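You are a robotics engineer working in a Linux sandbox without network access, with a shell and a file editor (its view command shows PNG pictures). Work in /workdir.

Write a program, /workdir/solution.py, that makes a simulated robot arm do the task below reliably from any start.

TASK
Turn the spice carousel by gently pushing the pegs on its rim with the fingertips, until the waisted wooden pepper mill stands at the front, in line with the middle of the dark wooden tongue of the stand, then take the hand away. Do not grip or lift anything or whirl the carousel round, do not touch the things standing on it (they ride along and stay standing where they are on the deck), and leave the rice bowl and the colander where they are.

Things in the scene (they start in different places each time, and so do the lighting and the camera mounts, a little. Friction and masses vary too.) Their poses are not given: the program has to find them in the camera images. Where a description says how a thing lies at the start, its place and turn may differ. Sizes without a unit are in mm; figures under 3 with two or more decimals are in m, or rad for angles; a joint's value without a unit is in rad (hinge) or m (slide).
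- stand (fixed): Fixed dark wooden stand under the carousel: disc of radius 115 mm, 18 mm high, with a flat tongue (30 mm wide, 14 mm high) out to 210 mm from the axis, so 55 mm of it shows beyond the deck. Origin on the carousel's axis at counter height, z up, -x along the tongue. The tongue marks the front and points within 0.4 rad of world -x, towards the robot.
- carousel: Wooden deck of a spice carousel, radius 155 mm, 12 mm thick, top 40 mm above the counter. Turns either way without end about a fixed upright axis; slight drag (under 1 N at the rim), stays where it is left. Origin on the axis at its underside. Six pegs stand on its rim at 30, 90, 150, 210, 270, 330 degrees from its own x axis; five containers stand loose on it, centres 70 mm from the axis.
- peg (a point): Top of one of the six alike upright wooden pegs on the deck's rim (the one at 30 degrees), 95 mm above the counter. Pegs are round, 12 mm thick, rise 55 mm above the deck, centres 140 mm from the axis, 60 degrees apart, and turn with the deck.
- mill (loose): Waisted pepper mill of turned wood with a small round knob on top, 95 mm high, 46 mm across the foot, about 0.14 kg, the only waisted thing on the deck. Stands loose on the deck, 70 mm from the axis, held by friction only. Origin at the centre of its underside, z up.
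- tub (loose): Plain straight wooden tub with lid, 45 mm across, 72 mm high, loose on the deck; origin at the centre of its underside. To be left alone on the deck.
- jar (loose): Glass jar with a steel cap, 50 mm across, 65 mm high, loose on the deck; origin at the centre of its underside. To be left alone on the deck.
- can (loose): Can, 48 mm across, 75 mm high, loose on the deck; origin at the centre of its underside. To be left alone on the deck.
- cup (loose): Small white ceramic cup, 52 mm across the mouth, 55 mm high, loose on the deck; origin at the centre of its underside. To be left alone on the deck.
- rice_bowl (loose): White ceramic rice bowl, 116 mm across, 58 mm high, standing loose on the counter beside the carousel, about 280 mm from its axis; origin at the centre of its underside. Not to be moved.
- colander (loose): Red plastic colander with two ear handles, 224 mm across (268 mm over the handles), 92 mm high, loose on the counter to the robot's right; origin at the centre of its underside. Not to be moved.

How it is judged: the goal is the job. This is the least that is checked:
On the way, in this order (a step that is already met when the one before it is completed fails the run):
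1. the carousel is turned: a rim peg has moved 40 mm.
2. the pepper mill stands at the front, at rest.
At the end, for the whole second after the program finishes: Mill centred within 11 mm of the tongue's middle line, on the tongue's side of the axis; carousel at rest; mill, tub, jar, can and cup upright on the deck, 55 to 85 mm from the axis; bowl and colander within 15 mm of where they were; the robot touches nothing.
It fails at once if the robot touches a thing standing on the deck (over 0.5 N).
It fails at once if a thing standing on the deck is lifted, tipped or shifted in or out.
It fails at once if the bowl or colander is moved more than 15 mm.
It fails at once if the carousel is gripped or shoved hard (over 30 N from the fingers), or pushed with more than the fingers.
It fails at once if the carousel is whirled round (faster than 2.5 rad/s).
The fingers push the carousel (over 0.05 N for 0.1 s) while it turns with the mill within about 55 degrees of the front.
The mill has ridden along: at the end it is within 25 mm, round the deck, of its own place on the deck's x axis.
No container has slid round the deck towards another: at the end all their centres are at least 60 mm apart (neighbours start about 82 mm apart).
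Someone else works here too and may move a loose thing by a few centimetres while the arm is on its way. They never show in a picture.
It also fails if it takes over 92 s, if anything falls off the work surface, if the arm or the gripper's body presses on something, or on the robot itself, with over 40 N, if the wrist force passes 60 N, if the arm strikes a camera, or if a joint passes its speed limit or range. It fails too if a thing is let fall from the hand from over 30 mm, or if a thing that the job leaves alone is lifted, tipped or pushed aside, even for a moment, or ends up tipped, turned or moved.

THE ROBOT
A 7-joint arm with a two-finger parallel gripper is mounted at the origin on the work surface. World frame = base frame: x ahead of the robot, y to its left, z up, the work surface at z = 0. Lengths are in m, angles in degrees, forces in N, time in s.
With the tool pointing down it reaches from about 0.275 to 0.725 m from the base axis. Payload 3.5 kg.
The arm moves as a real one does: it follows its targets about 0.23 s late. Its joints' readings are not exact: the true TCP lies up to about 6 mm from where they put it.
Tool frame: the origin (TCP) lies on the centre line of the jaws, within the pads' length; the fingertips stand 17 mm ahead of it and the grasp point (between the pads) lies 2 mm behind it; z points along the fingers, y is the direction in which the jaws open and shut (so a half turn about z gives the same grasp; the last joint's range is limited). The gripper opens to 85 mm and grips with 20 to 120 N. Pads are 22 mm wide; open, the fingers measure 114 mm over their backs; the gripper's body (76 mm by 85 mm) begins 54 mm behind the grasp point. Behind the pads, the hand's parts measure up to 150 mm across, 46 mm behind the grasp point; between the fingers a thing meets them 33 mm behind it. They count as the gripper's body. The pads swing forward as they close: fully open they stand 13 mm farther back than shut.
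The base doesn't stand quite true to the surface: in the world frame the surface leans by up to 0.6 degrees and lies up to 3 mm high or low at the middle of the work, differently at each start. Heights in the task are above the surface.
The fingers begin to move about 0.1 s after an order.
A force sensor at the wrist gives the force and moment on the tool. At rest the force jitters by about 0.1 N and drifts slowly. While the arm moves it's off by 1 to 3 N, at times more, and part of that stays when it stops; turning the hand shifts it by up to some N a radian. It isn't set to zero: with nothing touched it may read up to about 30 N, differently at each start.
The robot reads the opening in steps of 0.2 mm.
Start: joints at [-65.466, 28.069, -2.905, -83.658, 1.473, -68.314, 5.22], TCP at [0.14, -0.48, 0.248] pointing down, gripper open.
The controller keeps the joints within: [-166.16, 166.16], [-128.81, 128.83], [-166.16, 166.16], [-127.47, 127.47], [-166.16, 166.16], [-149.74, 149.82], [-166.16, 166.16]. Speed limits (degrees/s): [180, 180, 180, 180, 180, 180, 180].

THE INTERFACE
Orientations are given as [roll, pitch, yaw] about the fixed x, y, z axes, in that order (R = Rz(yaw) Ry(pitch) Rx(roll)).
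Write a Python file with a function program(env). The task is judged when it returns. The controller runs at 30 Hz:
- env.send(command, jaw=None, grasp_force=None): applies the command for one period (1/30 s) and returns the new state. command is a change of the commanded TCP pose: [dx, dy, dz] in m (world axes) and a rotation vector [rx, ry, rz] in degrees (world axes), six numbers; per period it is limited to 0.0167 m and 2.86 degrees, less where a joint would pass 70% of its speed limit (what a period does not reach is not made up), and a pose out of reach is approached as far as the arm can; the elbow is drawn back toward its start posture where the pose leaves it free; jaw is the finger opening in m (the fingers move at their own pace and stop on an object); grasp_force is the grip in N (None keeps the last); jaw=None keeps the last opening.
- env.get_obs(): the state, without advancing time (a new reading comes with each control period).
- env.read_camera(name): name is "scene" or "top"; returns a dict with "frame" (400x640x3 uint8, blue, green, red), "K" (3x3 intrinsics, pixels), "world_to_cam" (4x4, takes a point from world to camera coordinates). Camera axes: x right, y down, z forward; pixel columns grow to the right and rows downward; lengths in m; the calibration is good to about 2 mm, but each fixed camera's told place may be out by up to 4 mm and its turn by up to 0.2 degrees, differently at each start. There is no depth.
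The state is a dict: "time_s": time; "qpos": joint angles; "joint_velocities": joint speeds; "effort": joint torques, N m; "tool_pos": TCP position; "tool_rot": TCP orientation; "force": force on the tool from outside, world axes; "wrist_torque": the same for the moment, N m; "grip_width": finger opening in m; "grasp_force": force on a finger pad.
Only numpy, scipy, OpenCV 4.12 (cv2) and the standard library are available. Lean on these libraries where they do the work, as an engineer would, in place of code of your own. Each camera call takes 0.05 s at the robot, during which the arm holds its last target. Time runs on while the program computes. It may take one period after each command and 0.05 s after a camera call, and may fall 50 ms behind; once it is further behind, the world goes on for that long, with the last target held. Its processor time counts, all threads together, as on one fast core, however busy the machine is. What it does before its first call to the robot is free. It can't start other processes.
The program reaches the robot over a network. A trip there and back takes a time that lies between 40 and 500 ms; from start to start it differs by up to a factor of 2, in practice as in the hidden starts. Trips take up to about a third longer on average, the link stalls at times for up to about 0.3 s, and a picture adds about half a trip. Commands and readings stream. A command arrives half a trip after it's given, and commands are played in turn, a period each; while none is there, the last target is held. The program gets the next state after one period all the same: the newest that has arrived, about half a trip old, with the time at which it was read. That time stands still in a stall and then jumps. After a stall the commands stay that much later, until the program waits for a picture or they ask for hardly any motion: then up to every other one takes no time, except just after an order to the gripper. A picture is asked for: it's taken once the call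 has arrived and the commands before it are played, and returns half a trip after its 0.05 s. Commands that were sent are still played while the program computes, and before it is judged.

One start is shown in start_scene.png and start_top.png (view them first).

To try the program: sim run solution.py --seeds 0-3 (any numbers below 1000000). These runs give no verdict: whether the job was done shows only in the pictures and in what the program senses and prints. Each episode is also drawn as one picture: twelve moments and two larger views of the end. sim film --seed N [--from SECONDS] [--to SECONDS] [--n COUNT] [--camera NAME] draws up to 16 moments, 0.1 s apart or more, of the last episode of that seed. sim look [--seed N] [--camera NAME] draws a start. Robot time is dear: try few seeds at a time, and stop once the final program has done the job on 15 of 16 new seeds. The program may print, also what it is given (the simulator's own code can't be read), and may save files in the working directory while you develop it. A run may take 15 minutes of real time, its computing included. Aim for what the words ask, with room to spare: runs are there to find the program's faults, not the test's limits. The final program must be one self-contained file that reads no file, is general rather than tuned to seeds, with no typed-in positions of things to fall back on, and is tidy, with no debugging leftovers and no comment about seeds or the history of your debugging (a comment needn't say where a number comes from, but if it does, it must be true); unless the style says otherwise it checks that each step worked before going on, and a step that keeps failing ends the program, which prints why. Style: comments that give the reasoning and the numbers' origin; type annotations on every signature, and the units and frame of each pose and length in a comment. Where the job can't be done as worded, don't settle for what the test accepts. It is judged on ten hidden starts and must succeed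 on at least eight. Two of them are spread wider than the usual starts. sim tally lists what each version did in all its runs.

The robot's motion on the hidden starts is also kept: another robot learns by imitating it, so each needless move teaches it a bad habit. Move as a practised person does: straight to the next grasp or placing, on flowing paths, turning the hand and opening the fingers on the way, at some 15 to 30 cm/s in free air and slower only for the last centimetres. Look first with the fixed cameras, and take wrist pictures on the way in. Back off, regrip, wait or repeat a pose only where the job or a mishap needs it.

View /workdir/start_scene.png

View /workdir/start_top.png

```bash
cd /workdir; ls -la; sim --help; sim run --help; sim look --help; sim film --help; nproc; python3 -V
```

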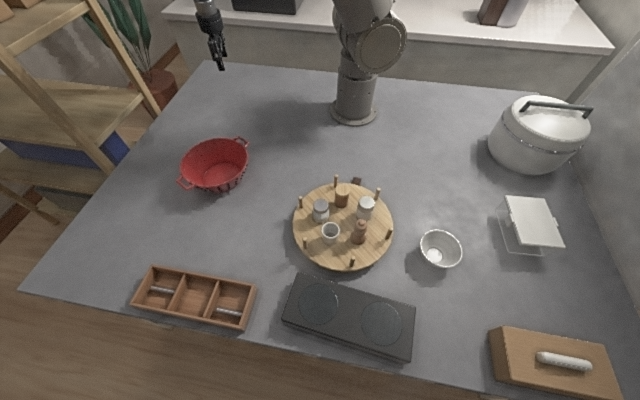

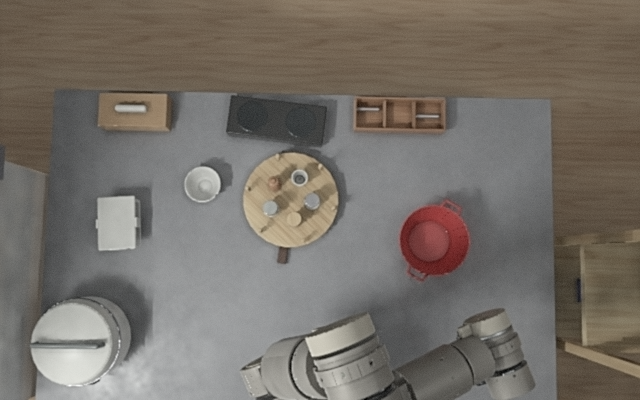

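```text
total 680
drwxr-xr-x  3 agent agent   4096 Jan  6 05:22 .
drwxr-xr-x 23 root  root    4096 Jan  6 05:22 ..
drwxr-xr-x  2 agent agent   4096 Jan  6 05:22 pics
-rw-r--r--  1 agent agent 344155 Jan  1  1970 start_scene.png
-rw-r--r--  1 agent agent 332604 Jan  1  1970 start_top.png
usage: sim [-h] {run,look,film,tally} ...

positional arguments:
  {run,look,film,tally}

options:
  -h, --help            show this help message and exit
usage: sim run [-h] [--seeds SEEDS] [--film] program

positional arguments:
  program

options:
  -h, --help     show this help message and exit
  --seeds SEEDS
  --film
usage: sim look [-h] [--seed SEED] [--camera CAMERA]

options:
  -h, --help       show this help message and exit
  --seed SEED
  --camera CAMERA
usage: sim film [-h] [--seed SEED] [--from START] [--to STOP] [--n N]
                [--camera CAMERA]

options:
  -h, --help       show this help message and exit
  --seed SEED
  --from START
  --to STOP
  --n N
  --camera CAMERA
4
Python 3.13.15
```

```bash
cd /workdir; python3 -c "
import cv2,numpy as np
a=cv2.imread('start_scene.png');b=cv2.imread('start_top.png');print(a.shape)
A=cv2.resize(a[155:295,275:415],None,fx=6,fy=6,interpolation=cv2.INTER_CUBIC)
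B=cv2.resize(b[135:275,220:360],None,fx=6,fy=6,interpolation=cv2.INTER_CUBIC)
cv2.imwrite('z.png',np.hstack([A,B]))"; sim look --seed 1; sim look --seed 2 --camera top; ls pics; sim tally; pip list 2>/dev/null
```

View /workdir/z.png

```text
(400, 640, 3)
picture: /workdir/pics/look_1.png
picture: /workdir/pics/look_2.png
look_1.png
look_2.png
no runs yet
```

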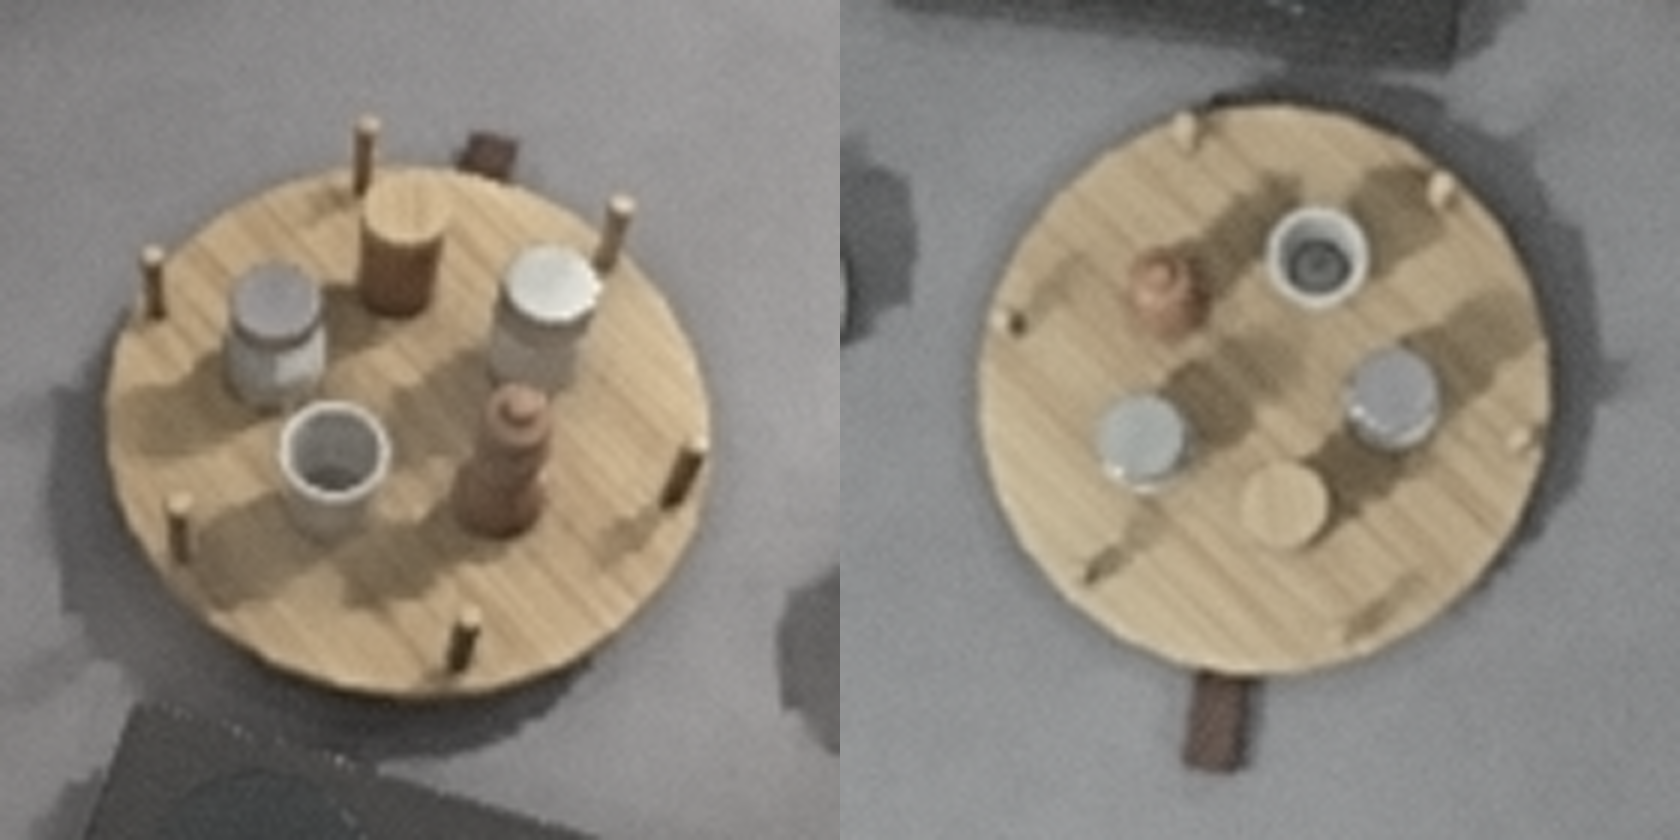

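View /workdir/pics/look_1.png

View /workdir/pics/look_2.png

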